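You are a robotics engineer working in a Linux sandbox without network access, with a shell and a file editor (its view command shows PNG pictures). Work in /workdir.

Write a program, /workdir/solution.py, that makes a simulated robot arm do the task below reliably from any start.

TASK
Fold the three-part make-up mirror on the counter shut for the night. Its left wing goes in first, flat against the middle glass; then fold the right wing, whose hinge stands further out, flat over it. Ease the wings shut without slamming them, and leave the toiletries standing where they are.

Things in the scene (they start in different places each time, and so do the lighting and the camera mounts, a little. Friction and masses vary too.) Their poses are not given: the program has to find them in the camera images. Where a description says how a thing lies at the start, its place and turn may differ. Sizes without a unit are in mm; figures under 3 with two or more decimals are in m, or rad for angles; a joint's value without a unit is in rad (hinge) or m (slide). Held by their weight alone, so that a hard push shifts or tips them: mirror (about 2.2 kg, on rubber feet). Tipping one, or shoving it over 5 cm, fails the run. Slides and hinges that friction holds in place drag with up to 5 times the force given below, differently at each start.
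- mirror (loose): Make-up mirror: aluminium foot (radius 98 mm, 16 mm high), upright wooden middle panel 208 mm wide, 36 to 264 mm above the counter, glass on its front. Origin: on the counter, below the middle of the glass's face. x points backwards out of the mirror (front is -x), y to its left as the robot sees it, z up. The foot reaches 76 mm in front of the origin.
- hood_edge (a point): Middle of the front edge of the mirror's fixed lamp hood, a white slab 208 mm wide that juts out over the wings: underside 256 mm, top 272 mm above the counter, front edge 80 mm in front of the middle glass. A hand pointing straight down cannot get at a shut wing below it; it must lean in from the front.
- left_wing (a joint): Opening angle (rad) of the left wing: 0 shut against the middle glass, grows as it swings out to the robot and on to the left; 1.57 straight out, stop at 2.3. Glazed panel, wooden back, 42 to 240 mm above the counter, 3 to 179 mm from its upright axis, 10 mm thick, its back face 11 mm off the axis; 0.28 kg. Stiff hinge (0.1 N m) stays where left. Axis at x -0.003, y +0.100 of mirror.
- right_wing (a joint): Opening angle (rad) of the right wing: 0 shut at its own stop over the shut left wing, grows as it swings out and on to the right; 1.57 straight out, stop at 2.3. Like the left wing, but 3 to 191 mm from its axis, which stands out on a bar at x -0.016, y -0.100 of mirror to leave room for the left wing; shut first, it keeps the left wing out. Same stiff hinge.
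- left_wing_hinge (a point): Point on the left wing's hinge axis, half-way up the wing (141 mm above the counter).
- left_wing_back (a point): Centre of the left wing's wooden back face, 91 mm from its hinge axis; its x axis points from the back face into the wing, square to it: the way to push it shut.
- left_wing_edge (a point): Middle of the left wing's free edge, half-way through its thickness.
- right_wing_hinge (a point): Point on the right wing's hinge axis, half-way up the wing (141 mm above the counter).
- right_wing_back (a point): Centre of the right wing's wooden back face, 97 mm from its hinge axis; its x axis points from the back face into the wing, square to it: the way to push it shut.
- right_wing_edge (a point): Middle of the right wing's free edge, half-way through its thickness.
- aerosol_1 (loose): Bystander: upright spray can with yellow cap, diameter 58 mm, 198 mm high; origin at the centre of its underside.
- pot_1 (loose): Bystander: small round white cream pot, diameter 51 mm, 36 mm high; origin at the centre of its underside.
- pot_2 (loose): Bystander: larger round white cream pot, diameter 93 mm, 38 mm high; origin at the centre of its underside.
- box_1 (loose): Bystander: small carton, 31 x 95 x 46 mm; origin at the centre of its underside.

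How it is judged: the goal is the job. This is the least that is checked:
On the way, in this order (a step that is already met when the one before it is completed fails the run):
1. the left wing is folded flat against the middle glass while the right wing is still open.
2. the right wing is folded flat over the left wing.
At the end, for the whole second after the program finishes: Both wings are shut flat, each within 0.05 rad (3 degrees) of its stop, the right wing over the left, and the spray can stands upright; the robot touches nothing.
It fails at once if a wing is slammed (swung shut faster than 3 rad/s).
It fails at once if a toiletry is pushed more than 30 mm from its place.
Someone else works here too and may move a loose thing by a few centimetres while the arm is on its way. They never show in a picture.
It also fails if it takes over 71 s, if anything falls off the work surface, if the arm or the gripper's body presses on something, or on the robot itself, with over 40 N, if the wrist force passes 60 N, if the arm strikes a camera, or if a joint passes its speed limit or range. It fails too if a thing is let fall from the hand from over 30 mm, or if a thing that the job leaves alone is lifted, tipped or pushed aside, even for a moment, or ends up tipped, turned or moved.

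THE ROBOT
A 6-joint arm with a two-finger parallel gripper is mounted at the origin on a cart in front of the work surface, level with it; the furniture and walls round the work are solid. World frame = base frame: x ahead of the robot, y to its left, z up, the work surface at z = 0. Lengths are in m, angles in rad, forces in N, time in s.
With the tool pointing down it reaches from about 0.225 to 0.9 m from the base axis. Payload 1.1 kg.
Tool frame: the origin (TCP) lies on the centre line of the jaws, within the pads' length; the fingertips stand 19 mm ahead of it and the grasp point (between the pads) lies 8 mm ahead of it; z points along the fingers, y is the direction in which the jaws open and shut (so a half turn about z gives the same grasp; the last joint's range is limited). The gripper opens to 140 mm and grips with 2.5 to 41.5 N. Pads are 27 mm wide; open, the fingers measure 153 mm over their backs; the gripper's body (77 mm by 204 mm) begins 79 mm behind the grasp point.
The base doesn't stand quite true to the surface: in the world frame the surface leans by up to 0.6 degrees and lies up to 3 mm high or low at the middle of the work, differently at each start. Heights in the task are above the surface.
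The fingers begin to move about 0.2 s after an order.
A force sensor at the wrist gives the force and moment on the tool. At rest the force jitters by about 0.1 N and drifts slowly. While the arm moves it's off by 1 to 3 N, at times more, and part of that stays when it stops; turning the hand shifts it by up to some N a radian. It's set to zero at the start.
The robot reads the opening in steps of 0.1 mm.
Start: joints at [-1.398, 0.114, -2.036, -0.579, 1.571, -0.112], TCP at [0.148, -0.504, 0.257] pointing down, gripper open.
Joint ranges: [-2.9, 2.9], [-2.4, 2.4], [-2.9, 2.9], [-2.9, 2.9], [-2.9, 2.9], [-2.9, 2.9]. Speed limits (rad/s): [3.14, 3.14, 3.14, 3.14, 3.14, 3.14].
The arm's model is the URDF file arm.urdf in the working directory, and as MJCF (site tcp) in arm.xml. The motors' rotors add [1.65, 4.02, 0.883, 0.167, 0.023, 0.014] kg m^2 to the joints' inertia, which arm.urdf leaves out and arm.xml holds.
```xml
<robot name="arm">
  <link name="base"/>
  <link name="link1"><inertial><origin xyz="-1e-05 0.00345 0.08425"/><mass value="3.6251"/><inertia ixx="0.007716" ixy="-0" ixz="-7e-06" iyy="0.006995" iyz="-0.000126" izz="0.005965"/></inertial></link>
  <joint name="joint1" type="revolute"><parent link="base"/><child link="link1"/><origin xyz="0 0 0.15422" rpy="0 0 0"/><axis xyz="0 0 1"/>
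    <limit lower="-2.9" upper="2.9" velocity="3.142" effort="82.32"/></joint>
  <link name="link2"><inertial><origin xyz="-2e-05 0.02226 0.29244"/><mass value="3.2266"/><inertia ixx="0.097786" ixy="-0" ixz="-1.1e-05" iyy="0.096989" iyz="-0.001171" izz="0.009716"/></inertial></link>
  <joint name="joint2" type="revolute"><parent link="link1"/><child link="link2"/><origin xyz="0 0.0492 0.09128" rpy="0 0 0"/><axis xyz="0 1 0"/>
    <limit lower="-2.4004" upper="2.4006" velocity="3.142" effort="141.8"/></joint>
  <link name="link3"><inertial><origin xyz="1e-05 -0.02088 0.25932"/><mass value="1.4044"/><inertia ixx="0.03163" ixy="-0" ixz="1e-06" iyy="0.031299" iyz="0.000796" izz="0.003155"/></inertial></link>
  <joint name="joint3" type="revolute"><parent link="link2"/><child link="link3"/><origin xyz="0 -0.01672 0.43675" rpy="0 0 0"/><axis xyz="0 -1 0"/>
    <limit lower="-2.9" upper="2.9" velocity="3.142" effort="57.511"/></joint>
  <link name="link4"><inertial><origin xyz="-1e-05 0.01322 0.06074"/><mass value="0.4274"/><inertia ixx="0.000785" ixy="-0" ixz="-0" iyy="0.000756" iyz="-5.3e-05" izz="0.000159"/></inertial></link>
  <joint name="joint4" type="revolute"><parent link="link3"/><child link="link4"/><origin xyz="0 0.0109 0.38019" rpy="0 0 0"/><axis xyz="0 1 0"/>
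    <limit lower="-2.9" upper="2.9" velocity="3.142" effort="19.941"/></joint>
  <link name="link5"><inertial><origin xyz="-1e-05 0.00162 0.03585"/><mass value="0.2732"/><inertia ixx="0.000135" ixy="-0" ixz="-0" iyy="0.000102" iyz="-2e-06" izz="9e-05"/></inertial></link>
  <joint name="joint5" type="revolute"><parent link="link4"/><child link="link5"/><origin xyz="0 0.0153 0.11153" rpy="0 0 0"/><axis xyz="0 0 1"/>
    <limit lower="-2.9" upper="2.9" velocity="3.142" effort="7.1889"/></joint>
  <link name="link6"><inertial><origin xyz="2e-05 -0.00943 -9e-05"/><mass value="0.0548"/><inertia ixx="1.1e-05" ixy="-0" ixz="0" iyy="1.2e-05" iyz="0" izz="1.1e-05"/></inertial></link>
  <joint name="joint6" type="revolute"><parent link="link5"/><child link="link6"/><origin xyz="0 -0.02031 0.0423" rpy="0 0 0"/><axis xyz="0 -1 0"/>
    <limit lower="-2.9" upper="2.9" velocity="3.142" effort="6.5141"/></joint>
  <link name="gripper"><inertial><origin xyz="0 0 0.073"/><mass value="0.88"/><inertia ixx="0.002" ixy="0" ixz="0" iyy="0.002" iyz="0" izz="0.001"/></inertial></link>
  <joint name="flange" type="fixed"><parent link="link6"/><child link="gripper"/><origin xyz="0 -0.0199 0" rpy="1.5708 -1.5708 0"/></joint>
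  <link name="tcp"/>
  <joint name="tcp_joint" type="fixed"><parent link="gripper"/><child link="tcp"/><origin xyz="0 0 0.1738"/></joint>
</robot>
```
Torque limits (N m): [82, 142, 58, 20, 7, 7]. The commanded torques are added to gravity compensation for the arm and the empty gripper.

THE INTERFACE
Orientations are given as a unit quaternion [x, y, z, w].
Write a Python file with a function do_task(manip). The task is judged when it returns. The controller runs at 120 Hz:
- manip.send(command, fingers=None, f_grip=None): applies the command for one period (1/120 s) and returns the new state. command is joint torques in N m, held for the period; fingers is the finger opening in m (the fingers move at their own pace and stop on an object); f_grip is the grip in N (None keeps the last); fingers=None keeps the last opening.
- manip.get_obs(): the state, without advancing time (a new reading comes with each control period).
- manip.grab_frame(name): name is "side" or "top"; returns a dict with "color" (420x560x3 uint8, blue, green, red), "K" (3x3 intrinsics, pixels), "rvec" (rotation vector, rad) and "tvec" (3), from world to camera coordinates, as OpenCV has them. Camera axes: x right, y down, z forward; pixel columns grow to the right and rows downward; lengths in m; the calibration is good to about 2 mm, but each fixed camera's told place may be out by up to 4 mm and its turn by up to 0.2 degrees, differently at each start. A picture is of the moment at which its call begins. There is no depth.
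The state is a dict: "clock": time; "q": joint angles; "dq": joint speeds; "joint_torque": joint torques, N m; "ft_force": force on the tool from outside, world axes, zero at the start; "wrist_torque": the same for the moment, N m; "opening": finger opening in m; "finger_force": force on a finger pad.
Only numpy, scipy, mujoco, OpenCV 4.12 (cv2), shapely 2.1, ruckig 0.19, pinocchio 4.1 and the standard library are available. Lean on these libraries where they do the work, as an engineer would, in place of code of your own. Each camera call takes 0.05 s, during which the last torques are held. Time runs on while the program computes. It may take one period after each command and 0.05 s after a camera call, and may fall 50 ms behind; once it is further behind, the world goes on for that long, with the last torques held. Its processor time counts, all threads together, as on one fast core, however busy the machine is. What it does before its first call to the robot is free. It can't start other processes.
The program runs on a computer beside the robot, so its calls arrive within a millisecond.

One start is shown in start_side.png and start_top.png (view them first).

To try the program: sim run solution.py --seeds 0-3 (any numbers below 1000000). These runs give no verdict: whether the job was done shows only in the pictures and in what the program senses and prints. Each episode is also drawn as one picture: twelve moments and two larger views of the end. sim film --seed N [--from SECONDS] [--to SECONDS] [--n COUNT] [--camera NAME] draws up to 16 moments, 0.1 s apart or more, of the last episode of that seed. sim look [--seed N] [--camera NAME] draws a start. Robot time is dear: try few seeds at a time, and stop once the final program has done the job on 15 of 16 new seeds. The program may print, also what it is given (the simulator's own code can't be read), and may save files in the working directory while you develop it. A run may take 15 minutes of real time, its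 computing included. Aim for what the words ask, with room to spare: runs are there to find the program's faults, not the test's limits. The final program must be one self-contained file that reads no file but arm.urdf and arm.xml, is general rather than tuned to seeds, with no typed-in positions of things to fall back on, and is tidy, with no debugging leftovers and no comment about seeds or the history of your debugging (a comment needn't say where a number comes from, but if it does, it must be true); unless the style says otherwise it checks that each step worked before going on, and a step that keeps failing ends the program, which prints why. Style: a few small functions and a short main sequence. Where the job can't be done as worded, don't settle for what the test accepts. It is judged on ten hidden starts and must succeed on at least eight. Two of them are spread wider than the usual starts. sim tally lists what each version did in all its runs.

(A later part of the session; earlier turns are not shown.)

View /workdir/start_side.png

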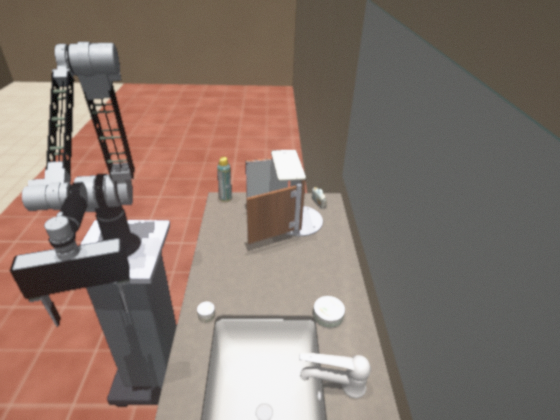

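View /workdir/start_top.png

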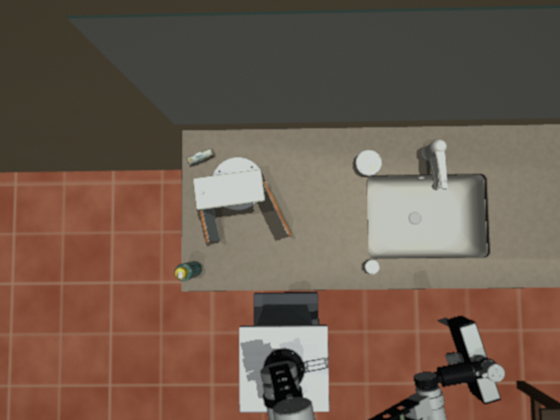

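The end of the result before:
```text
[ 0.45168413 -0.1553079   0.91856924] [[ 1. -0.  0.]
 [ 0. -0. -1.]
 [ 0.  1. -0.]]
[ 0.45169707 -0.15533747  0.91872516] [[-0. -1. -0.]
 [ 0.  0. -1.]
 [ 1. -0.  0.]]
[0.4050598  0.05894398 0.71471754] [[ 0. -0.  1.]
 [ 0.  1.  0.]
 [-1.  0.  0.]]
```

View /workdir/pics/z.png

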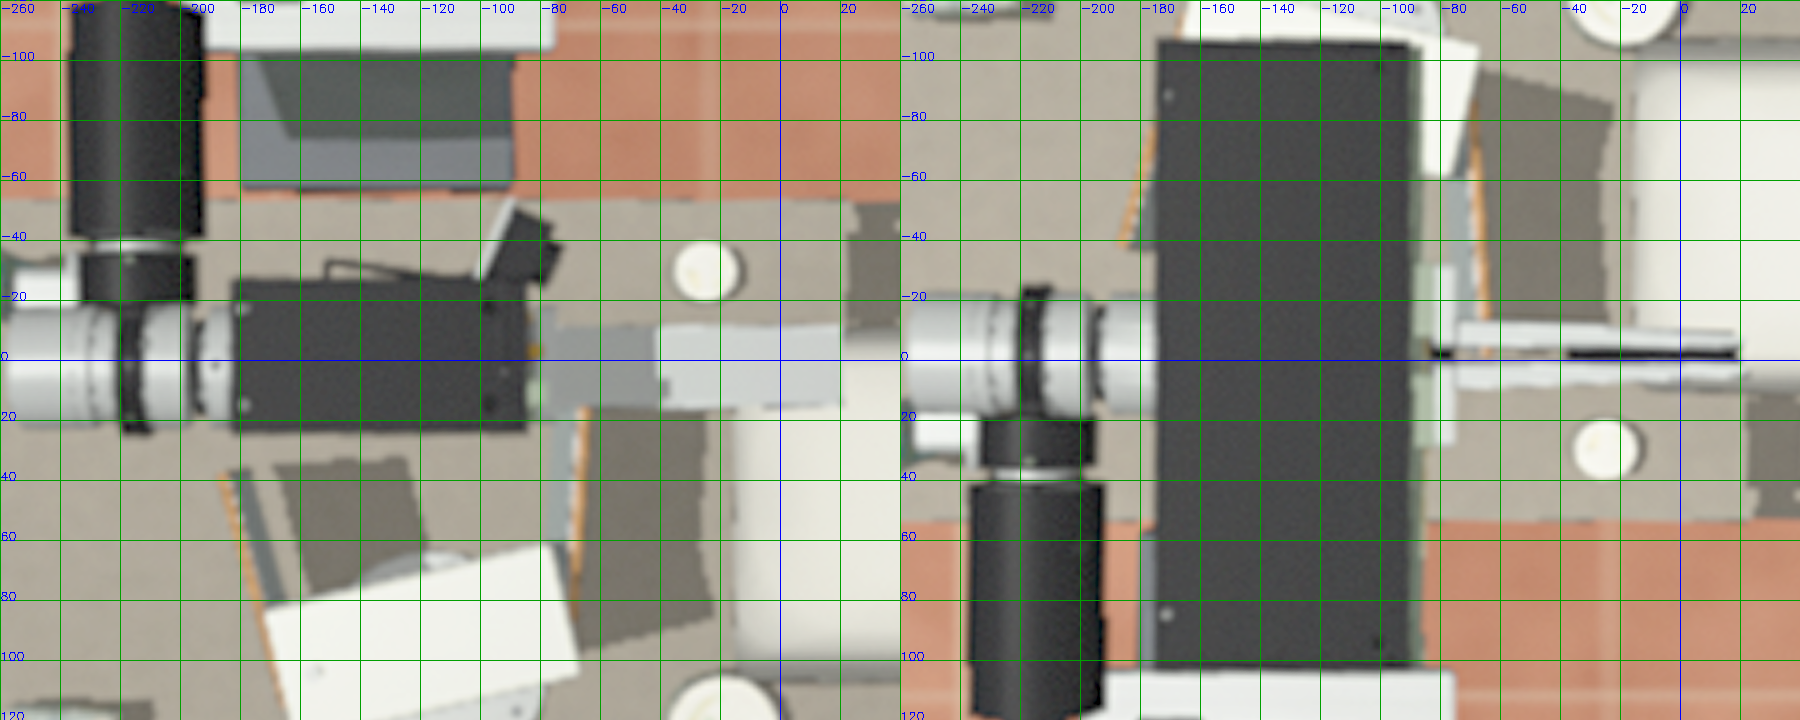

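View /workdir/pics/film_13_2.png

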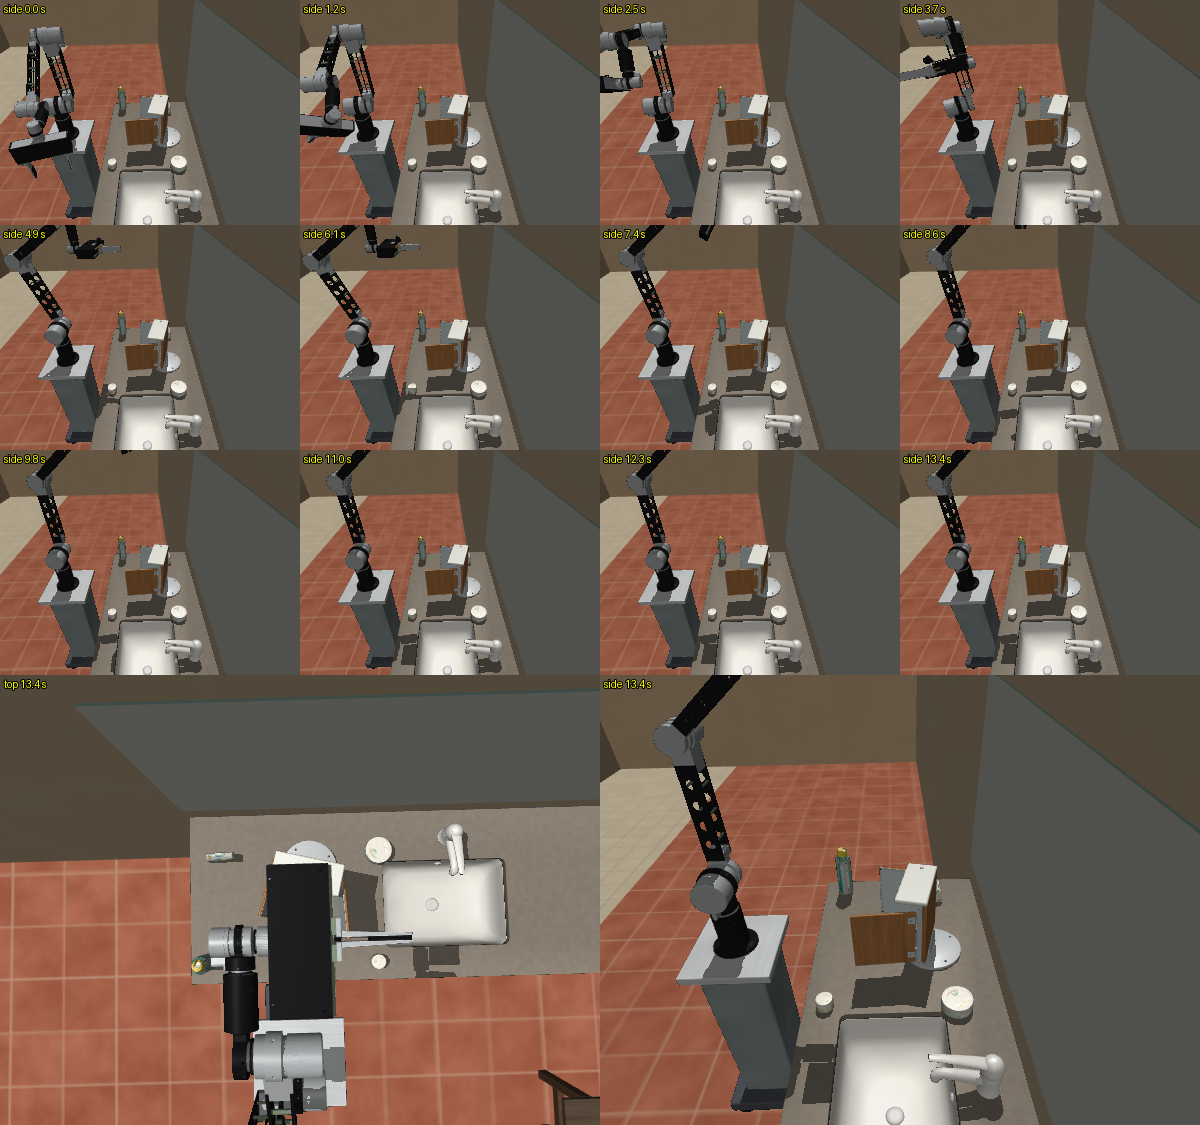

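```bash
cd /workdir; cat > solution.py <<'E'
"""Fold a three-part make-up mirror shut: left wing first, then the right wing over it.

The cameras give the mirror's pose and the wings' angles. Each wing is pushed with the shut
fingertips in two strokes: a high, steep one that keeps the whole hand above the toiletries,
then a low, flat one that reaches in under the hood and feels for the wing's stop.
"""
from collections import deque, namedtuple

import cv2
import mujoco
import numpy as np
from scipy.ndimage import map_coordinates
from scipy.optimize import minimize
from scipy.spatial.transform import Rotation, Slerp

# A hand posture on a wing. reach: distance from the hinge; height: of the TCP; pitch: below
# the horizontal; roll: lifts the hand's outer end; swing: how far from the wing's own side the
# hand comes in, with the wing at each of SWING_ANGLES.
Posture = namedtuple("Posture", "reach height pitch roll swing")
SWING_ANGLES = (0.6, 1.57, 2.3)
# side: +1 left, -1 right; hinge: x, y in the mirror's frame; high, low: the strokes' postures.
Wing = namedtuple("Wing", "name side hinge length high low")
LEFT = Wing("left", 1, (-0.003, 0.100), 0.179,
            high=Posture(0.150, 0.225, 0.85, 0.0, (0.1, 0.3, 1.0)),
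            low=Posture(0.095, 0.155, 0.38, 0.15, (0.25, 0.25, 0.25)))
RIGHT = Wing("right", -1, (-0.016, -0.100), 0.191,
             high=Posture(0.160, 0.225, 0.85, 0.0, (0.1, 0.3, 1.0)),
             low=Posture(0.130, 0.160, 0.38, 0.05, (0.1, 0.1, 0.1)))

WING_TOP, WING_BACK = 0.240, 0.011
HOOD_TOP, HOOD_FRONT, HOOD_HALF = 0.272, -0.080, np.array([0.048, 0.104])
CAN_CAP_HEIGHT, CAN_RADIUS = 0.190, 0.029
FINGERTIP = np.array([[x, y, 0.019] for x in (-0.0135, 0.0135) for y in (-0.007, 0.007)])

HANDOVER = 0.45      # wing angle at which the high stroke ends
STANDOFF = 0.025     # gap between fingertips and wing before a stroke
HOVER = 0.10         # lift that puts the fingertips well above wings and hood
BUMP_FORCE = 6.0     # ends a move that should touch nothing
JAM_FORCE = 11.0     # ends a push
STOP_FORCE = 3.5     # rise over the hinge's drag that marks the stop
STOP_TOLERANCE = 0.012  # how far from the seen stop the felt one may lie
MOVED = 0.008        # shift of the mirror that calls for a new approach
ATTEMPTS = 4
LAST_START = 58.0    # no stroke is begun later than this

DT = 1 / 120
KP = np.array([1500, 2500, 1200, 300, 55, 20.0])
KD = np.array([90, 150, 60, 12, 1.8, 0.7])
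KI = 4 * KP
TORQUE_LIMIT = np.array([82, 142, 58, 20, 7, 7.0])
# The wrist is turned over, so that it rides above the leaning hand and not below it.
Q_TURNING = np.array([-1.3, -0.1, -1.6, 1.2, 0.0, 0.0])
Q_STANDBY = np.array([0.0, -0.16, -1.75, 2.35, -1.571, 0.0])

VIEW_CORNER, VIEW_CELL, VIEW_SHAPE = np.array([0.15, -0.45]), 0.004, (180, 250)


class StepFailed(Exception):
    """A step did not work; it may be tried again."""


# ---------------------------------------------------------------- vision

def turn(yaw):
    return np.array([[np.cos(yaw), -np.sin(yaw)], [np.sin(yaw), np.cos(yaw)]])


def to_world(mirror, points):
    """Points (x, y) of the mirror's frame in the world; mirror is (x, y, yaw)."""
    return mirror[:2] + points @ turn(mirror[2]).T


def wing_axes(wing, angle):
    """Unit vectors along the wing and out of its back, in the mirror's frame."""
    s, c = np.sin(angle), np.cos(angle)
    return np.array([-s, -wing.side * c]), np.array([-c, wing.side * s])


def plan_view(frame, height):
    """The picture as a map of the level plane at this height: rows along x, columns along y."""
    rot = cv2.Rodrigues(frame["rvec"])[0]
    cells = np.array([[0, VIEW_CELL, VIEW_CORNER[0]], [VIEW_CELL, 0, VIEW_CORNER[1]], [0, 0, 1]])
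    plane = np.column_stack([rot[:, 0], rot[:, 1], rot[:, 2] * height + frame["tvec"]])
    return cv2.warpPerspective(frame["color"].astype(np.float32), frame["K"] @ plane @ cells,
                               VIEW_SHAPE[::-1], flags=cv2.INTER_LINEAR | cv2.WARP_INVERSE_MAP,
                               borderMode=cv2.BORDER_REPLICATE)


def sample(view, points):
    return map_coordinates(view, ((points - VIEW_CORNER) / VIEW_CELL).T, order=1, mode="nearest")


def white_edges(frame):
    """Direction (x, y) towards white at the hood's height; near unit length on a clear edge."""
    white = cv2.GaussianBlur(plan_view(frame, HOOD_TOP).min(axis=2), (0, 0), 0.8)
    slope = np.array(np.gradient(white))
    return slope / np.sqrt((slope ** 2).sum(axis=0) + 12.0 ** 2)


def hood_outline():
    """Points round the hood, about its centre, and their inward normals."""
    points, normals = [], []
    for normal in np.array([[1.0, 0], [-1, 0], [0, 1], [0, -1]]):
        along = np.abs(normal[::-1])
        half = along @ HOOD_HALF - 0.004
        for s in np.arange(-half, half + 1e-6, 0.004):
            points.append(s * along - normal * HOOD_HALF)
            normals.append(normal)
    return np.array(points), np.array(normals)


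def find_mirror(frames):
    """Pose (x, y, yaw) of the mirror, by fitting the hood's outline in both pictures."""
    edges = np.mean([white_edges(frame) for frame in frames], axis=0)
    points, normals = hood_outline()
    pad = int(np.linalg.norm(HOOD_HALF) / VIEW_CELL) + 1
    rows, cols = np.array(VIEW_SHAPE) - 2 * pad

    def best_place(yaw):
        cells = pad + np.round(points[::3] @ turn(yaw).T / VIEW_CELL).astype(int)
        inward = (normals[::3] @ turn(yaw).T).astype(np.float32)
        votes = sum(nx * edges[0, i:i + rows, j:j + cols] + ny * edges[1, i:i + rows, j:j + cols]
                    for (i, j), (nx, ny) in zip(cells, inward))
        cell = np.array(np.unravel_index(votes.argmax(), votes.shape)) + pad
        return votes.max(), *(VIEW_CORNER + cell * VIEW_CELL), yaw

    def misfit(hood):
        seen = np.array([sample(e, to_world(hood, points)) for e in edges]).T
        return -np.mean(np.sum(seen * (normals @ turn(hood[2]).T), axis=1))

    guess = np.array(max(best_place(yaw) for yaw in np.arange(-0.9, 0.91, 0.06))[1:])
    simplex = guess + np.vstack([np.zeros(3), np.diag([0.003, 0.003, 0.03])])
    fit = minimize(misfit, guess, method="Nelder-Mead",
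                   options={"initial_simplex": simplex, "xatol": 3e-4, "fatol": 1e-3})
    if -fit.fun < 0.3:
        raise StepFailed("the mirror's hood cannot be made out")
    find_mirror.score=-fit.fun
    return np.append(to_world(fit.x, np.array([-HOOD_FRONT - HOOD_HALF[0], 0])), fit.x[2])


def find_wing(top, mirror, wing):
    """Angle of the wing from its wooden top edge, or None if it is not out from under the hood."""
    view = plan_view(top, WING_TOP)
    wood = view[..., 2] - view[..., 0]
    reaches = np.linspace(0.70, 0.97, 12)[:, None] * wing.length

    def ridge(angle):
        along, out = wing_axes(wing, angle)
        line = wing.hinge + reaches * along + (WING_BACK - 0.004) * out
        inner, on, outer = (sample(wood, to_world(mirror, line + d * out)) for d in (-0.012, 0, 0.012))
        return np.mean(on - (inner + outer) / 2)

    strength, angle = max((ridge(a), a) for a in np.arange(0.55, 2.36, 0.015))
    find_wing.score=strength
    return angle if strength > 15 else None


def find_can(top):
    """Place (x, y) of the upright spray can's yellow cap, or None if it is not to be seen."""
    hsv = cv2.cvtColor(plan_view(top, CAN_CAP_HEIGHT).astype(np.uint8), cv2.COLOR_BGR2HSV)
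    yellow = cv2.inRange(hsv, (20, 140, 90), (36, 255, 255))
    count, _, stats, centres = cv2.connectedComponentsWithStats(yellow)
    areas = stats[1:, cv2.CC_STAT_AREA]
    if count < 2 or areas.max() < 12:
        return None
    find_can.score=sorted(areas)[-2:]
    return VIEW_CORNER + centres[1 + areas.argmax()][::-1] * VIEW_CELL
E
cat > dev/v.py <<'E'
import sys,pickle,time;sys.path.insert(0,'.')
from solution import *
import solution as S
np.set_printoptions(precision=3,suppress=True)
T=[]
for i in range(12):
    d=pickle.load(open(f'data/s{i}.pkl','rb'))
    t=time.process_time(); m=find_mirror([d['top'],d['side']]); t=time.process_time()-t; sc=find_mirror.score
    mt=find_mirror([d['top']]);ms=find_mirror([d['side']])
    l=find_wing(d['top'],m,LEFT);ls=find_wing.score;r=find_wing(d['top'],m,RIGHT);rs=find_wing.score
    c=find_can(d['top'])
    print(i,m,'%.2f %.3fs'%(sc,t),mt-m,ms-m,'L %.2f %.0f R %.2f %.0f'%(l,ls,r,rs),c,(c-m[:2])@turn(m[2]),np.array(find_can.score))
    f=d['side'];im=cv2.resize(f['color'],None,fx=3,fy=3,interpolation=cv2.INTER_CUBIC)
    def poly(P,z):
        P=np.c_[to_world(m,np.array(P)),z]
        uv=cv2.projectPoints(P,f['rvec'],f['tvec'],f['K'],None)[0][:,0]
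        cv2.polylines(im,[np.round((uv+.5)*3-.5).astype(np.int32)],True,(0,255,0),1)
    poly([[-.08,-.104],[.016,-.104],[.016,.104],[-.08,.104]],[.272]*4)
    for w,a in((LEFT,l),(RIGHT,r)):
        al,o=wing_axes(w,a);p0=w.hinge+.011*o;p1=p0+w.length*al
        poly([p0,p1,p1,p0],[.042,.042,.24,.24])
    T.append(im[420:860,600:1040])
cv2.imwrite('pics/z.png',np.vstack([np.hstack(T[i:i+4]) for i in(0,4,8)]))
E
python dev/v.py
```

View /workdir/pics/z.png

```text
0 [0.659 0.078 0.032] 0.84 0.034s [ 0.    -0.001 -0.   ] [-0.001  0.001  0.007] L 1.74 54 R 1.95 65 [ 0.34  -0.332] [-0.332 -0.399] [37]
1 [ 0.654 -0.022  0.116] 0.72 0.032s [-0.003  0.003 -0.003] [ 0.004 -0.01  -0.005] L 1.47 67 R 1.75 59 [ 0.342 -0.335] [-0.346 -0.275] [31]
2 [ 0.658 -0.049 -0.232] 0.88 0.032s [0.    0.    0.001] [-0.    -0.    -0.003] L 1.62 69 R 1.87 72 [0.359 0.301] [-0.372  0.272] [33]
3 [0.662 0.013 0.047] 0.84 0.032s [-0.     0.002  0.003] [ 0.001 -0.007  0.001] L 1.32 56 R 1.77 48 [0.368 0.302] [-0.28   0.302] [35]
4 [ 0.692  0.049 -0.021] 0.80 0.031s [-0.001 -0.    -0.009] [ 0.    -0.002 -0.001] L 1.62 71 R 1.75 68 [ 0.343 -0.301] [-0.341 -0.358] [13 20]
5 [ 0.655 -0.03  -0.276] 0.82 0.031s [ 0.     0.001 -0.002] [-0.    -0.001 -0.001] L 1.29 64 R 1.75 61 [0.363 0.27 ] [-0.363  0.209] [34]
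6 [ 0.608 -0.034  0.021] 0.77 0.032s [-0.002 -0.004 -0.021] [ 0.002  0.    -0.021] L 1.83 56 R 1.86 58 [0.343 0.3  ] [-0.258  0.34 ] [11 18]
7 [ 0.655 -0.009 -0.384] 0.83 0.033s [0.001 0.001 0.   ] [-0.001 -0.001  0.002] L 1.44 48 R 1.92 43 [0.321 0.34 ] [-0.44   0.198] [32]
8 [0.657 0.062 0.155] 0.79 0.032s [-0.001  0.004 -0.006] [ 0.003 -0.007 -0.005] L 1.80 72 R 1.74 68 [ 0.372 -0.289] [-0.335 -0.303] [36]
9 [0.692 0.076 0.173] 0.79 0.031s [ 0.002  0.001 -0.005] [-0.005 -0.004  0.001] L 1.69 62 R 1.92 55 [ 0.346 -0.303] [-0.406 -0.314] [38]
10 [ 0.602 -0.097 -0.175] 0.83 0.032s [-0.001 -0.001 -0.001] [0.001 0.001 0.001] L 1.56 58 R 1.69 59 [ 0.35  -0.287] [-0.216 -0.231] [ 1 29]
11 [ 0.65  -0.066 -0.231] 0.78 0.031s [-0.005  0.001 -0.   ] [ 0.003 -0.     0.004] L 1.33 64 R 1.92 66 [ 0.335 -0.331] [-0.246 -0.33 ] [43]
```

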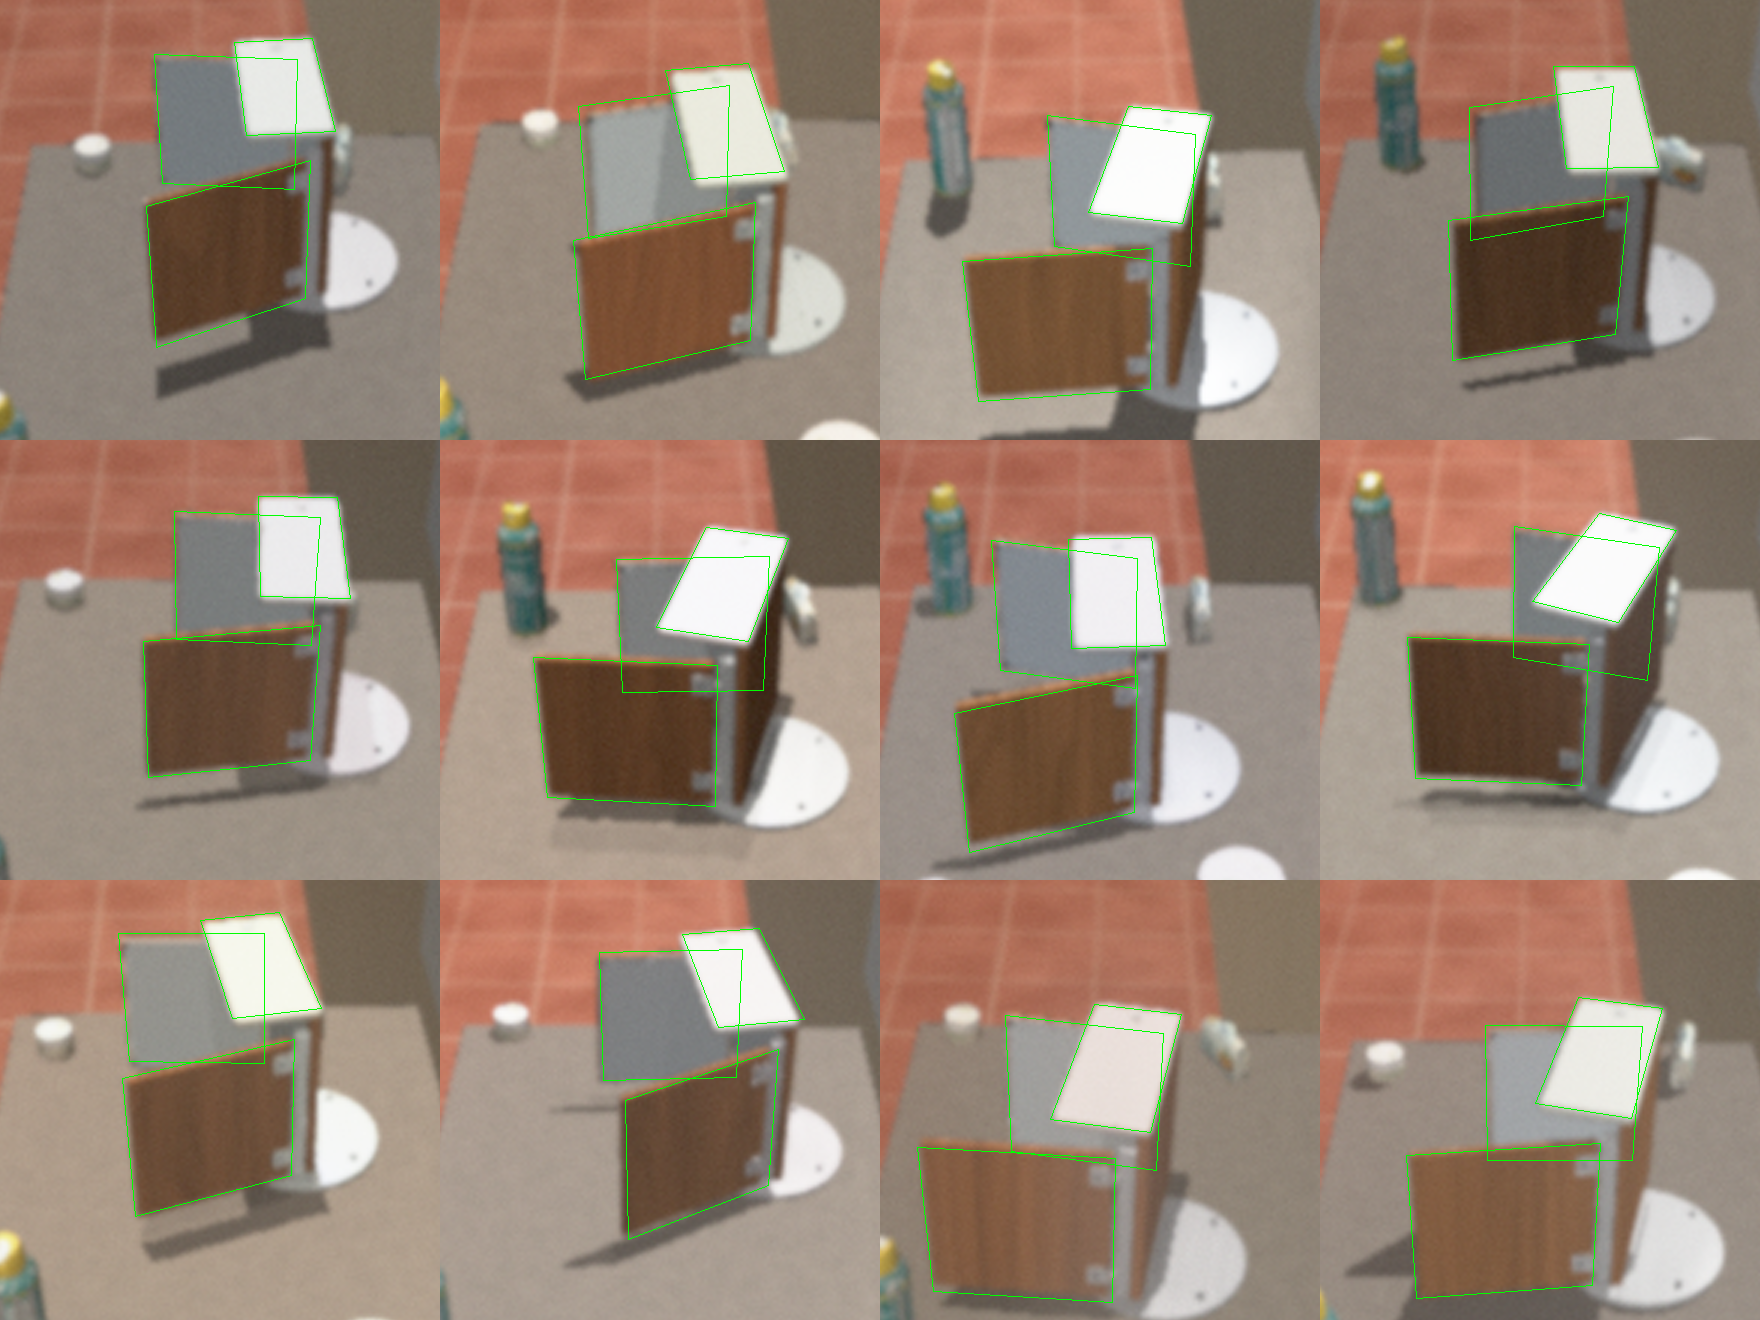

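```bash
cd /workdir; python - <<'E'
s=open('solution.py').read()
for l in ("    find_mirror.score=-fit.fun\n","    find_wing.score=strength\n","    find_can.score=sorted(areas)[-2:]\n"): s=s.replace(l,"")
s=s.replace("    yellow = cv2.inRange(hsv, (20, 140, 90), (36, 255, 255))\n","    yellow = cv2.dilate(cv2.inRange(hsv, (20, 140, 90), (36, 255, 255)), np.ones((3, 3)))\n").replace("areas.max() < 12","areas.max() < 30")
s=s.replace("from scipy.ndimage","from scipy.interpolate import CubicSpline\nfrom scipy.ndimage")
s+='''

# ---------------------------------------------------------------- arm

class Arm:
    """Joint servo, kinematics and force-guarded moves. A pose is (TCP position, Rotation)."""

    def __init__(self, manip):
        self.model = mujoco.MjModel.from_xml_path("arm.xml")
        self.model.opt.gravity[:] = 0
        self.model.opt.disableflags |= mujoco.mjtDisableBit.mjDSBL_CONSTRAINT
        self.data = mujoco.MjData(self.model)
        self.manip = manip
        self.obs = manip.get_obs()
        self.target = self.obs["q"].copy()
        self.integral = np.zeros(6)
        self.readings = deque([self.obs["ft_force"]], maxlen=5)

    def step(self, q, dq=0.0, ddq=0.0):
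        self.data.qpos[:], self.data.qvel[:], self.data.qacc[:] = q, dq, ddq
        mujoco.mj_inverse(self.model, self.data)
        error = q - self.obs["q"]
        self.integral += KI * error * DT
        torque = self.data.qfrc_inverse + KP * error + KD * (dq - self.obs["dq"]) + self.integral
        self.obs = self.manip.send(np.clip(torque, -TORQUE_LIMIT, TORQUE_LIMIT), 0.0, 20.0)
        self.target = q
        self.readings.append(self.obs["ft_force"])

    def hold(self, seconds):
        for _ in range(round(seconds / DT)):
            self.step(self.target)

    def force(self):
        return np.mean(self.readings, axis=0)

    def pose(self, q):
        self.data.qpos[:] = q
        mujoco.mj_kinematics(self.model, self.data)
        return self.data.site_xpos[0].copy(), Rotation.from_matrix(self.data.site_xmat[0].reshape(3, 3))

    def solve(self, pose, q):
        """Joint angles near q that give the pose."""
        jacobian = np.zeros((6, 6))
        for _ in range(30):
            position, rotation = self.pose(q)
            error = np.append(pose[0] - position, (pose[1] * rotation.inv()).as_rotvec())
            if np.abs(error).max() < 1e-5 and np.all(np.abs(q) < self.model.jnt_range[:, 1] - 0.05):
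                return q
            mujoco.mj_comPos(self.model, self.data)
            mujoco.mj_jacSite(self.model, self.data, jacobian[:3], jacobian[3:], 0)
            q = q + np.clip(np.linalg.lstsq(jacobian, error, rcond=1e-3)[0], -0.3, 0.3)
        raise StepFailed(f"the arm cannot reach {np.round(pose[0], 3)}")

    def move_joints(self, waypoints, seconds, until=lambda: False):
        """Move smoothly through the joint waypoints; True if `until` ended the move."""
        knots = np.vstack([self.target, waypoints])
        path = CubicSpline(np.linspace(0, 1, len(knots)), knots)
        peak_rate = 1.875 * np.abs(path(np.linspace(0, 1, 50), 1)).max()
        seconds = max(seconds, peak_rate / JOINT_SPEED)
        t = np.linspace(0, 1, round(seconds / DT) + 1)[1:, None]
        s = 10 * t ** 3 - 15 * t ** 4 + 6 * t ** 5
        ds = 30 * t ** 2 * (1 - t) ** 2 / seconds
        dds = 60 * t * (1 - t) * (1 - 2 * t) / seconds ** 2
        q, slope, bend = (path(s[:, 0], order) for order in range(3))
        for sample_ in zip(q, slope * ds, slope * dds + bend * ds ** 2):
            self.step(*sample_)
            if until():
                return True
        return False

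    def move_along(self, poses, seconds, until=lambda: False):
        joints = [self.target]
        for pose in poses:
            joints.append(self.solve(pose, joints[-1]))
        return self.move_joints(joints[1:], seconds, until)

    def line_to(self, pose):
        position, rotation = self.pose(self.target)
        steps = np.linspace(0, 1, 9)[1:]
        turns = Slerp([0, 1], Rotation.concatenate([rotation, pose[1]]))(steps)
        return [(position + s * (pose[0] - position), r) for s, r in zip(steps, turns)]

    def move_clear(self, pose, seconds):
        """A straight move on which nothing should be touched."""
        tare = self.force()
        if self.move_along(self.line_to(pose), seconds,
                           lambda: np.linalg.norm(self.force() - tare) > BUMP_FORCE):
            raise StepFailed("the hand touched something on its way")

    def withdraw(self):
        """Draw the fingers back and up, out from under the hood, and go to the standby pose."""
        position, rotation = self.pose(self.target)
        if position[2] < HOOD_TOP:
            clear = position + rotation.apply([0, 0, -0.12]) + [0, 0, 0.05]
            self.move_along(self.line_to((clear, rotation)), 1.0)
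            self.move_along(self.line_to((clear + [0, 0, 0.08], rotation)), 0.6)
        self.move_joints(Q_STANDBY, 0.6)

    def look(self):
        """Top and side pictures, taken at rest."""
        frames = []
        for name in ("top", "side"):
            self.hold(0.08)
            frames.append(self.manip.grab_frame(name))
        return frames


# ---------------------------------------------------------------- task

def push_pose(mirror, wing, posture, angle, gap=0.0, lift=0.0):
    """Pose that puts the fingertips `gap` off the wing's back when the wing is at this angle."""
    along, out = wing_axes(wing, angle)
    swing = np.interp(angle, SWING_ANGLES, posture.swing)
    hand = Rotation.from_euler("ZYZ", [-wing.side * swing, np.pi / 2 + posture.pitch,
                                       wing.side * posture.roll])
    tip = hand.apply(FINGERTIP)[:, :2]
    tcp = (wing.hinge + (posture.reach - tip.mean(axis=0) @ along) * along
           + (WING_BACK + gap - (tip @ out).min()) * out)
    return (np.append(to_world(mirror, tcp), posture.height + lift),
            Rotation.from_euler("z", mirror[2]) * hand)


def arc(mirror, wing, posture, start, end):
    """Poses that close the standoff gap and go on to turn the wing from `start` to `end`."""
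    angles = np.linspace(start + STANDOFF / posture.reach, end, 17)[1:]
    return [push_pose(mirror, wing, posture, a) for a in angles]


def has_moved(mirror, seen):
    corners = np.array([[0, 0.1], [0, -0.1], [-0.18, 0.1], [-0.18, -0.1]])
    return np.linalg.norm(to_world(mirror, corners) - to_world(seen, corners), axis=1).max() > MOVED


def approach(arm, mirror, wing, posture, angle):
    """Bring the fingertips down behind the wing; returns the mirror's pose as last seen."""
    def behind(mirror, posture, lift=0.0):
        return push_pose(mirror, wing, posture, angle + STANDOFF / posture.reach, lift=lift)

    arm.move_clear(behind(mirror, wing.high, HOVER), 1.5)
    seen = find_mirror(arm.look())
    if has_moved(mirror, seen):
        arm.move_clear(behind(seen, wing.high, HOVER), 0.7)
    arm.move_clear(behind(seen, posture), 1.5)
    if has_moved(seen, find_mirror(arm.look())):
        raise StepFailed("the mirror has been moved")
    return seen


def swing_in(arm, mirror, wing, angle):
    """High stroke: turn the open wing in as far as the hood's edge."""
    mirror = approach(arm, mirror, wing, wing.high, angle)
    tare = arm.force()
    if arm.move_along(arc(mirror, wing, wing.high, angle, HANDOVER), 1.0 + 1.7 * (angle - HANDOVER),
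                      lambda: np.linalg.norm(arm.force() - tare) > JAM_FORCE):
        raise StepFailed("the wing does not turn freely")


def press_shut(arm, mirror, wing):
    """Low stroke: push the wing in under the hood and creep on until its stop is felt."""
    mirror = approach(arm, mirror, wing, wing.low, HANDOVER)
    out = np.append(turn(mirror[2]) @ wing_axes(wing, 0.0)[1], 0)
    tare, pushes = arm.force(), []

    def push_exceeds(limit):
        pushes.append((arm.force() - tare) @ out)
        return pushes[-1] > limit

    margin = STOP_TOLERANCE / wing.low.reach
    if arm.move_along(arc(mirror, wing, wing.low, HANDOVER, margin), 1.8, lambda: push_exceeds(JAM_FORCE)):
        raise StepFailed("the wing is blocked short of its stop")
    drag = np.median(pushes[-90:-30])
    beyond = push_pose(mirror, wing, wing.low, -margin)
    if not arm.move_along(arm.line_to(beyond), 3.0, lambda: push_exceeds(drag + STOP_FORCE)):
        raise StepFailed("the wing's stop was not felt")
    arm.hold(0.3)
    miss = (arm.pose(arm.obs["q"])[0] - push_pose(mirror, wing, wing.low, 0.0)[0]) @ out
    print(f"{wing.name} wing: drag {drag:.1f} N, pressed with {(arm.force() - tare) @ out:.1f} N, "
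          f"stop felt {1000 * miss:+.1f} mm from where it was seen")


def fold(arm, wing):
    """Shut one wing, looking afresh before every stroke; True once it is felt and seen shut."""
    felt_shut, why = False, "the wing stays out"
    for _ in range(MAX_LOOKS):
        try:
            frames = arm.look()
            mirror = find_mirror(frames)
            angle = find_wing(frames[0], mirror, wing)
            if angle is None and felt_shut:
                return True
            if arm.obs["clock"] > LAST_START:
                why = "no time is left"
                break
            felt_shut = False
            if angle is None:
                press_shut(arm, mirror, wing)
                felt_shut = True
            else:
                swing_in(arm, mirror, wing, angle)
        except StepFailed as failure:
            why = failure
            print(f"{wing.name} wing: {why}")
        arm.withdraw()
    print(f"Giving up on the {wing.name} wing: {why}")
    return False


def do_task(manip):
    arm = Arm(manip)
    arm.move_joints([Q_TURNING, Q_STANDBY], 3.0)
    if fold(arm, LEFT) and fold(arm, RIGHT):
        print("Both wings are shut.")
'''
s=s.replace("ATTEMPTS = 4\n","MAX_LOOKS = 7        # per wing; three if all goes well\n").replace("TORQUE_LIMIT =","JOINT_SPEED = 1.8\nTORQUE_LIMIT =")
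open('solution.py','w').write(s)
E
cat > dev/clear.py <<'E'
import sys;sys.path.insert(0,'.')
from solution import *
import solution as S
np.set_printoptions(precision=3,suppress=True,linewidth=160)
def box(lo,hi,d=.006):
    g=np.meshgrid(*[np.linspace(l,h,int((h-l)/d)+2) for l,h in zip(lo,hi)],indexing='ij');P=np.stack(g,-1).reshape(-1,3)
    return P[((P==lo)|(P==hi)).any(1)]
BODY=box(np.array([-.055,-.104,-.175]),np.array([.024,.104,-.071]));FING=box(np.array([-.0135,-.01,-.071]),np.array([.0135,.01,.019]))
WR=box(np.array([-.15,-.025,-.26]),np.array([.025,.025,-.175]))
def sd(P,lo,hi):
    d=np.maximum(lo-P,P-hi);return (np.linalg.norm(np.maximum(d,0),axis=1)+np.minimum(d.max(1),0)).min()
def wd(P,w,a):
    al,o=wing_axes(w,a);Q=P[:,:2]-w.hinge
    return sd(np.c_[Q@al,Q@o,P[:,2]],np.array([0,.001,.042]),np.array([w.length,.011,.24]))
m=np.zeros(3)
def rep(name,poses,w,angs,other):
    r=[]
    for (p,R),a in zip(poses,angs):
        B=R.apply(np.vstack([BODY,WR]))+p;F=R.apply(FING)+p;A=np.vstack([B,F])
        low=A[A[:,2]<.208]
        # how far the part of the hand below the can's top sticks out of the wings' sweep
        ex=np.minimum(*[np.linalg.norm(low[:,:2]-x.hinge,axis=1)-x.length for x in(LEFT,RIGHT)]) if len(low) else np.array([-1])
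        sidey=ex[np.abs(low[:,1])>.12].max() if len(low) and (np.abs(low[:,1])>.12).any() else -1
        r.append([sd(A,np.array([-.08,-.104,.256]),np.array([.016,.104,.272])),wd(B,w,a),wd(F,w,a),wd(A,*other),A[:,2].min(),-ex.max(),-sidey])
    print(name.ljust(18),'hood, own wing(body,finger), other wing, zmin, -outside sweep(all, flank)',np.min(r,0))
def line(a,b):
    st=np.linspace(0,1,15);return [(a[0]+s*(b[0]-a[0]),r) for s,r in zip(st,Slerp([0,1],Rotation.concatenate([a[1],b[1]]))(st))]
for w,other in((LEFT,(RIGHT,1.5)),(RIGHT,(LEFT,0))):
    A=np.linspace(2.3,HANDOVER,30);rep(w.name+' high',[push_pose(m,w,w.high,a) for a in A],w,A,other)
    for a in(1.2,1.6,2.0):
        rep(w.name+' desc %.1f'%a,line(*[push_pose(m,w,w.high,a+STANDOFF/w.high.reach,lift=l) for l in(HOVER,0)]),w,[a]*15,other)
    rep(w.name+' entry',line(push_pose(m,w,w.high,HANDOVER+STANDOFF/w.high.reach,lift=HOVER),push_pose(m,w,w.low,HANDOVER+STANDOFF/w.low.reach)),w,[HANDOVER]*15,other)
    A=np.linspace(HANDOVER,0,10);rep(w.name+' low',[push_pose(m,w,w.low,a) for a in A],w,A,other)
    p,R=push_pose(m,w,w.low,0);c=p+R.apply([0,0,-.12])+[0,0,.05]
    rep(w.name+' out',line((p,R),(c,R))+line((c,R),(c+[0,0,.08],R)),w,[0]*30,other)
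class M:
    def get_obs(s): return dict(q=Q_STANDBY,ft_force=np.zeros(3))
arm=Arm(M());p,R=arm.pose(Q_STANDBY);print(p,R.as_matrix()[:,2])
rng=np.random.default_rng(0);Q=[]
for i in range(150):
    m=rng.uniform([.55,-.15,-.6],[.75,.15,.5])
    for w in(LEFT,RIGHT):
        for P in [push_pose(m,w,w.high,rng.uniform(1.2,2.3)),push_pose(m,w,w.high,HANDOVER),push_pose(m,w,w.low,0),push_pose(m,w,w.low,.7)]:
            try:Q.append(arm.solve(P,Q_STANDBY))
            except StepFailed as e: print(e,m,w.name)
print(np.min(Q,0),np.max(Q,0))
E
python dev/clear.py
```

```text
left high          hood, own wing(body,finger), other wing, zmin, -outside sweep(all, flank) [ 0.022  0.051 -0.003  0.023  0.202  0.01   0.012]
left desc 1.2      hood, own wing(body,finger), other wing, zmin, -outside sweep(all, flank) [0.062 0.063 0.021 0.104 0.202 0.011 1.   ]
left desc 1.6      hood, own wing(body,finger), other wing, zmin, -outside sweep(all, flank) [0.07  0.058 0.021 0.171 0.202 0.012 0.012]
left desc 2.0      hood, own wing(body,finger), other wing, zmin, -outside sweep(all, flank) [0.091 0.057 0.021 0.247 0.202 0.012 0.012]
left entry         hood, own wing(body,finger), other wing, zmin, -outside sweep(all, flank) [ 0.007  0.076  0.024  0.024  0.134 -0.119 -0.071]
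left low           hood, own wing(body,finger), other wing, zmin, -outside sweep(all, flank) [ 0.003  0.041 -0.001  0.008  0.134 -0.102 -0.045]
left out           hood, own wing(body,finger), other wing, zmin, -outside sweep(all, flank) [-0.001  0.041 -0.001  0.008  0.134 -0.066  0.005]
right high         hood, own wing(body,finger), other wing, zmin, -outside sweep(all, flank) [ 0.035  0.05  -0.003  0.081  0.202  0.012  0.014]
right desc 1.2     hood, own wing(body,finger), other wing, zmin, -outside sweep(all, flank) [0.085 0.062 0.021 0.151 0.202 0.013 1.   ]
right desc 1.6     hood, own wing(body,finger), other wing, zmin, -outside sweep(all, flank) [0.09  0.056 0.021 0.16  0.202 0.014 0.014]
right desc 2.0     hood, own wing(body,finger), other wing, zmin, -outside sweep(all, flank) [0.105 0.056 0.021 0.167 0.202 0.014 0.014]
right entry        hood, own wing(body,finger), other wing, zmin, -outside sweep(all, flank) [ 0.029  0.071  0.024  0.089  0.14  -0.129 -0.08 ]
right low          hood, own wing(body,finger), other wing, zmin, -outside sweep(all, flank) [ 0.014  0.05  -0.001  0.013  0.14  -0.111  0.006]
right out          hood, own wing(body,finger), other wing, zmin, -outside sweep(all, flank) [ 0.014  0.057 -0.     0.013  0.14  -0.067  0.006]
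[0.35  0.059 0.409] [ 0.698  0.    -0.716]
the arm cannot reach [ 0.643 -0.215  0.225] [0.733 0.032 0.202] right
the arm cannot reach [ 0.626 -0.386  0.225] [ 0.713 -0.149  0.343] right
the arm cannot reach [0.643 0.198 0.225] [ 0.688 -0.033 -0.451] left
the arm cannot reach [ 0.596 -0.304  0.225] [ 0.728 -0.082  0.086] right
the arm cannot reach [0.588 0.36  0.225] [ 0.676  0.128 -0.116] left
the arm cannot reach [ 0.629 -0.18   0.225] [0.697 0.063 0.425] right
the arm cannot reach [0.746 0.384 0.225] [ 0.735  0.14  -0.584] left
the arm cannot reach [ 0.7   -0.36   0.225] [ 0.741 -0.105  0.47 ] right
the arm cannot reach [ 0.59  -0.261  0.225] [ 0.658 -0.017  0.424] right
the arm cannot reach [ 0.554 -0.366  0.225] [ 0.673 -0.141  0.191] right
the arm cannot reach [0.645 0.371 0.225] [ 0.653  0.129 -0.527] left
the arm cannot reach [0.5   0.305 0.225] [0.633 0.095 0.089] left
the arm cannot reach [ 0.651 -0.382  0.225] [ 0.732 -0.137  0.305] right
the arm cannot reach [0.671 0.376 0.225] [ 0.691  0.133 -0.461] left
the arm cannot reach [ 0.496 -0.278  0.225] [ 0.612 -0.069  0.349] right
the arm cannot reach [ 0.655 -0.197  0.225] [0.712 0.05  0.454] right
the arm cannot reach [0.668 0.15  0.225] [ 0.722 -0.076 -0.445] left
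the arm cannot reach [ 0.488 -0.255  0.225] [ 0.583 -0.031  0.401] right
the arm cannot reach [ 0.537 -0.356  0.225] [ 0.664 -0.148  0.25 ] right
the arm cannot reach [0.609 0.35  0.225] [ 0.67   0.139 -0.521] left
the arm cannot reach [0.56  0.201 0.225] [ 0.585 -0.034 -0.531] left
the arm cannot reach [0.527 0.336 0.225] [ 0.629  0.112 -0.08 ] left
the arm cannot reach [0.618 0.224 0.225] [ 0.677 -0.001 -0.42 ] left
the arm cannot reach [ 0.607 -0.349  0.225] [ 0.666 -0.091  0.289] right
the arm cannot reach [ 0.615 -0.206  0.225] [0.671 0.047 0.405] right
the arm cannot reach [ 0.538 -0.272  0.225] [ 0.626 -0.052  0.493] right
the arm cannot reach [0.6   0.345 0.225] [ 0.635  0.113 -0.505] left
the arm cannot reach [0.651 0.335 0.225] [ 0.699  0.106 -0.447] left
the arm cannot reach [0.666 0.339 0.225] [ 0.746  0.103 -0.133] left
the arm cannot reach [ 0.6   -0.179  0.225] [0.651 0.076 0.405] right
the arm cannot reach [ 0.615 -0.366  0.225] [ 0.667 -0.113  0.427] right
the arm cannot reach [0.707 0.259 0.225] [ 0.729  0.025 -0.556] left
the arm cannot reach [ 0.581 -0.242  0.225] [ 0.663 -0.005  0.389] right
the arm cannot reach [ 0.443 -0.312  0.225] [ 0.565 -0.076  0.032] right
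the arm cannot reach [0.535 0.272 0.225] [ 0.554  0.024 -0.39 ] left
the arm cannot reach [0.575 0.196 0.225] [ 0.64  -0.032 -0.344] left
the arm cannot reach [ 0.514 -0.347  0.225] [ 0.558 -0.092  0.44 ] right
the arm cannot reach [ 0.601 -0.153  0.225] [0.717 0.077 0.16 ] right
the arm cannot reach [ 0.634 -0.286  0.225] [ 0.748 -0.071  0.314] right
the arm cannot reach [ 0.732 -0.2    0.225] [0.742 0.065 0.479] right
the arm cannot reach [ 0.528 -0.289  0.225] [ 0.656 -0.082  0.255] right
the arm cannot reach [ 0.602 -0.315  0.225] [ 0.689 -0.091  0.469] right
the arm cannot reach [ 0.593 -0.237  0.225] [0.627 0.02  0.484] right
the arm cannot reach [ 0.63  -0.359  0.225] [ 0.647 -0.095  0.469] right
the arm cannot reach [0.611 0.251 0.225] [ 0.702  0.034 -0.243] left
the arm cannot reach [ 0.485 -0.309  0.225] [ 0.579 -0.066  0.204] right
the arm cannot reach [0.518 0.325 0.225] [ 0.603  0.109 -0.302] left
the arm cannot reach [0.526 0.248 0.225] [ 0.565  0.01  -0.418] left
the arm cannot reach [0.63  0.268 0.225] [ 0.683  0.048 -0.507] left
the arm cannot reach [ 0.662 -0.252  0.225] [ 0.736 -0.008  0.385] right
the arm cannot reach [0.581 0.299 0.225] [ 0.647  0.063 -0.251] left
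the arm cannot reach [0.63  0.204 0.225] [ 0.684 -0.021 -0.45 ] left
the arm cannot reach [0.511 0.292 0.225] [ 0.583  0.057 -0.209] left
the arm cannot reach [0.519 0.305 0.225] [ 0.605  0.131 -0.572] left
the arm cannot reach [ 0.495 -0.324  0.225] [ 0.573 -0.076  0.287] right
the arm cannot reach [ 0.571 -0.255  0.225] [ 0.649 -0.008  0.305] right
the arm cannot reach [0.522 0.312 0.225] [ 0.605  0.077 -0.121] left
the arm cannot reach [ 0.569 -0.331  0.225] [ 0.717 -0.146  0.19 ] right
the arm cannot reach [0.507 0.338 0.225] [ 0.59   0.129 -0.38 ] left
the arm cannot reach [ 0.663 -0.267  0.225] [ 0.722 -0.01   0.313] right
the arm cannot reach [0.629 0.315 0.225] [ 0.702  0.106 -0.454] left
the arm cannot reach [ 0.626 -0.262  0.225] [ 0.708 -0.011  0.204] right
the arm cannot reach [0.726 0.337 0.225] [ 0.747  0.095 -0.464] left
[-1.043 -0.057 -2.354  1.056 -2.746 -1.883] [ 0.713  1.293 -0.428  2.846 -0.401  1.674]
```

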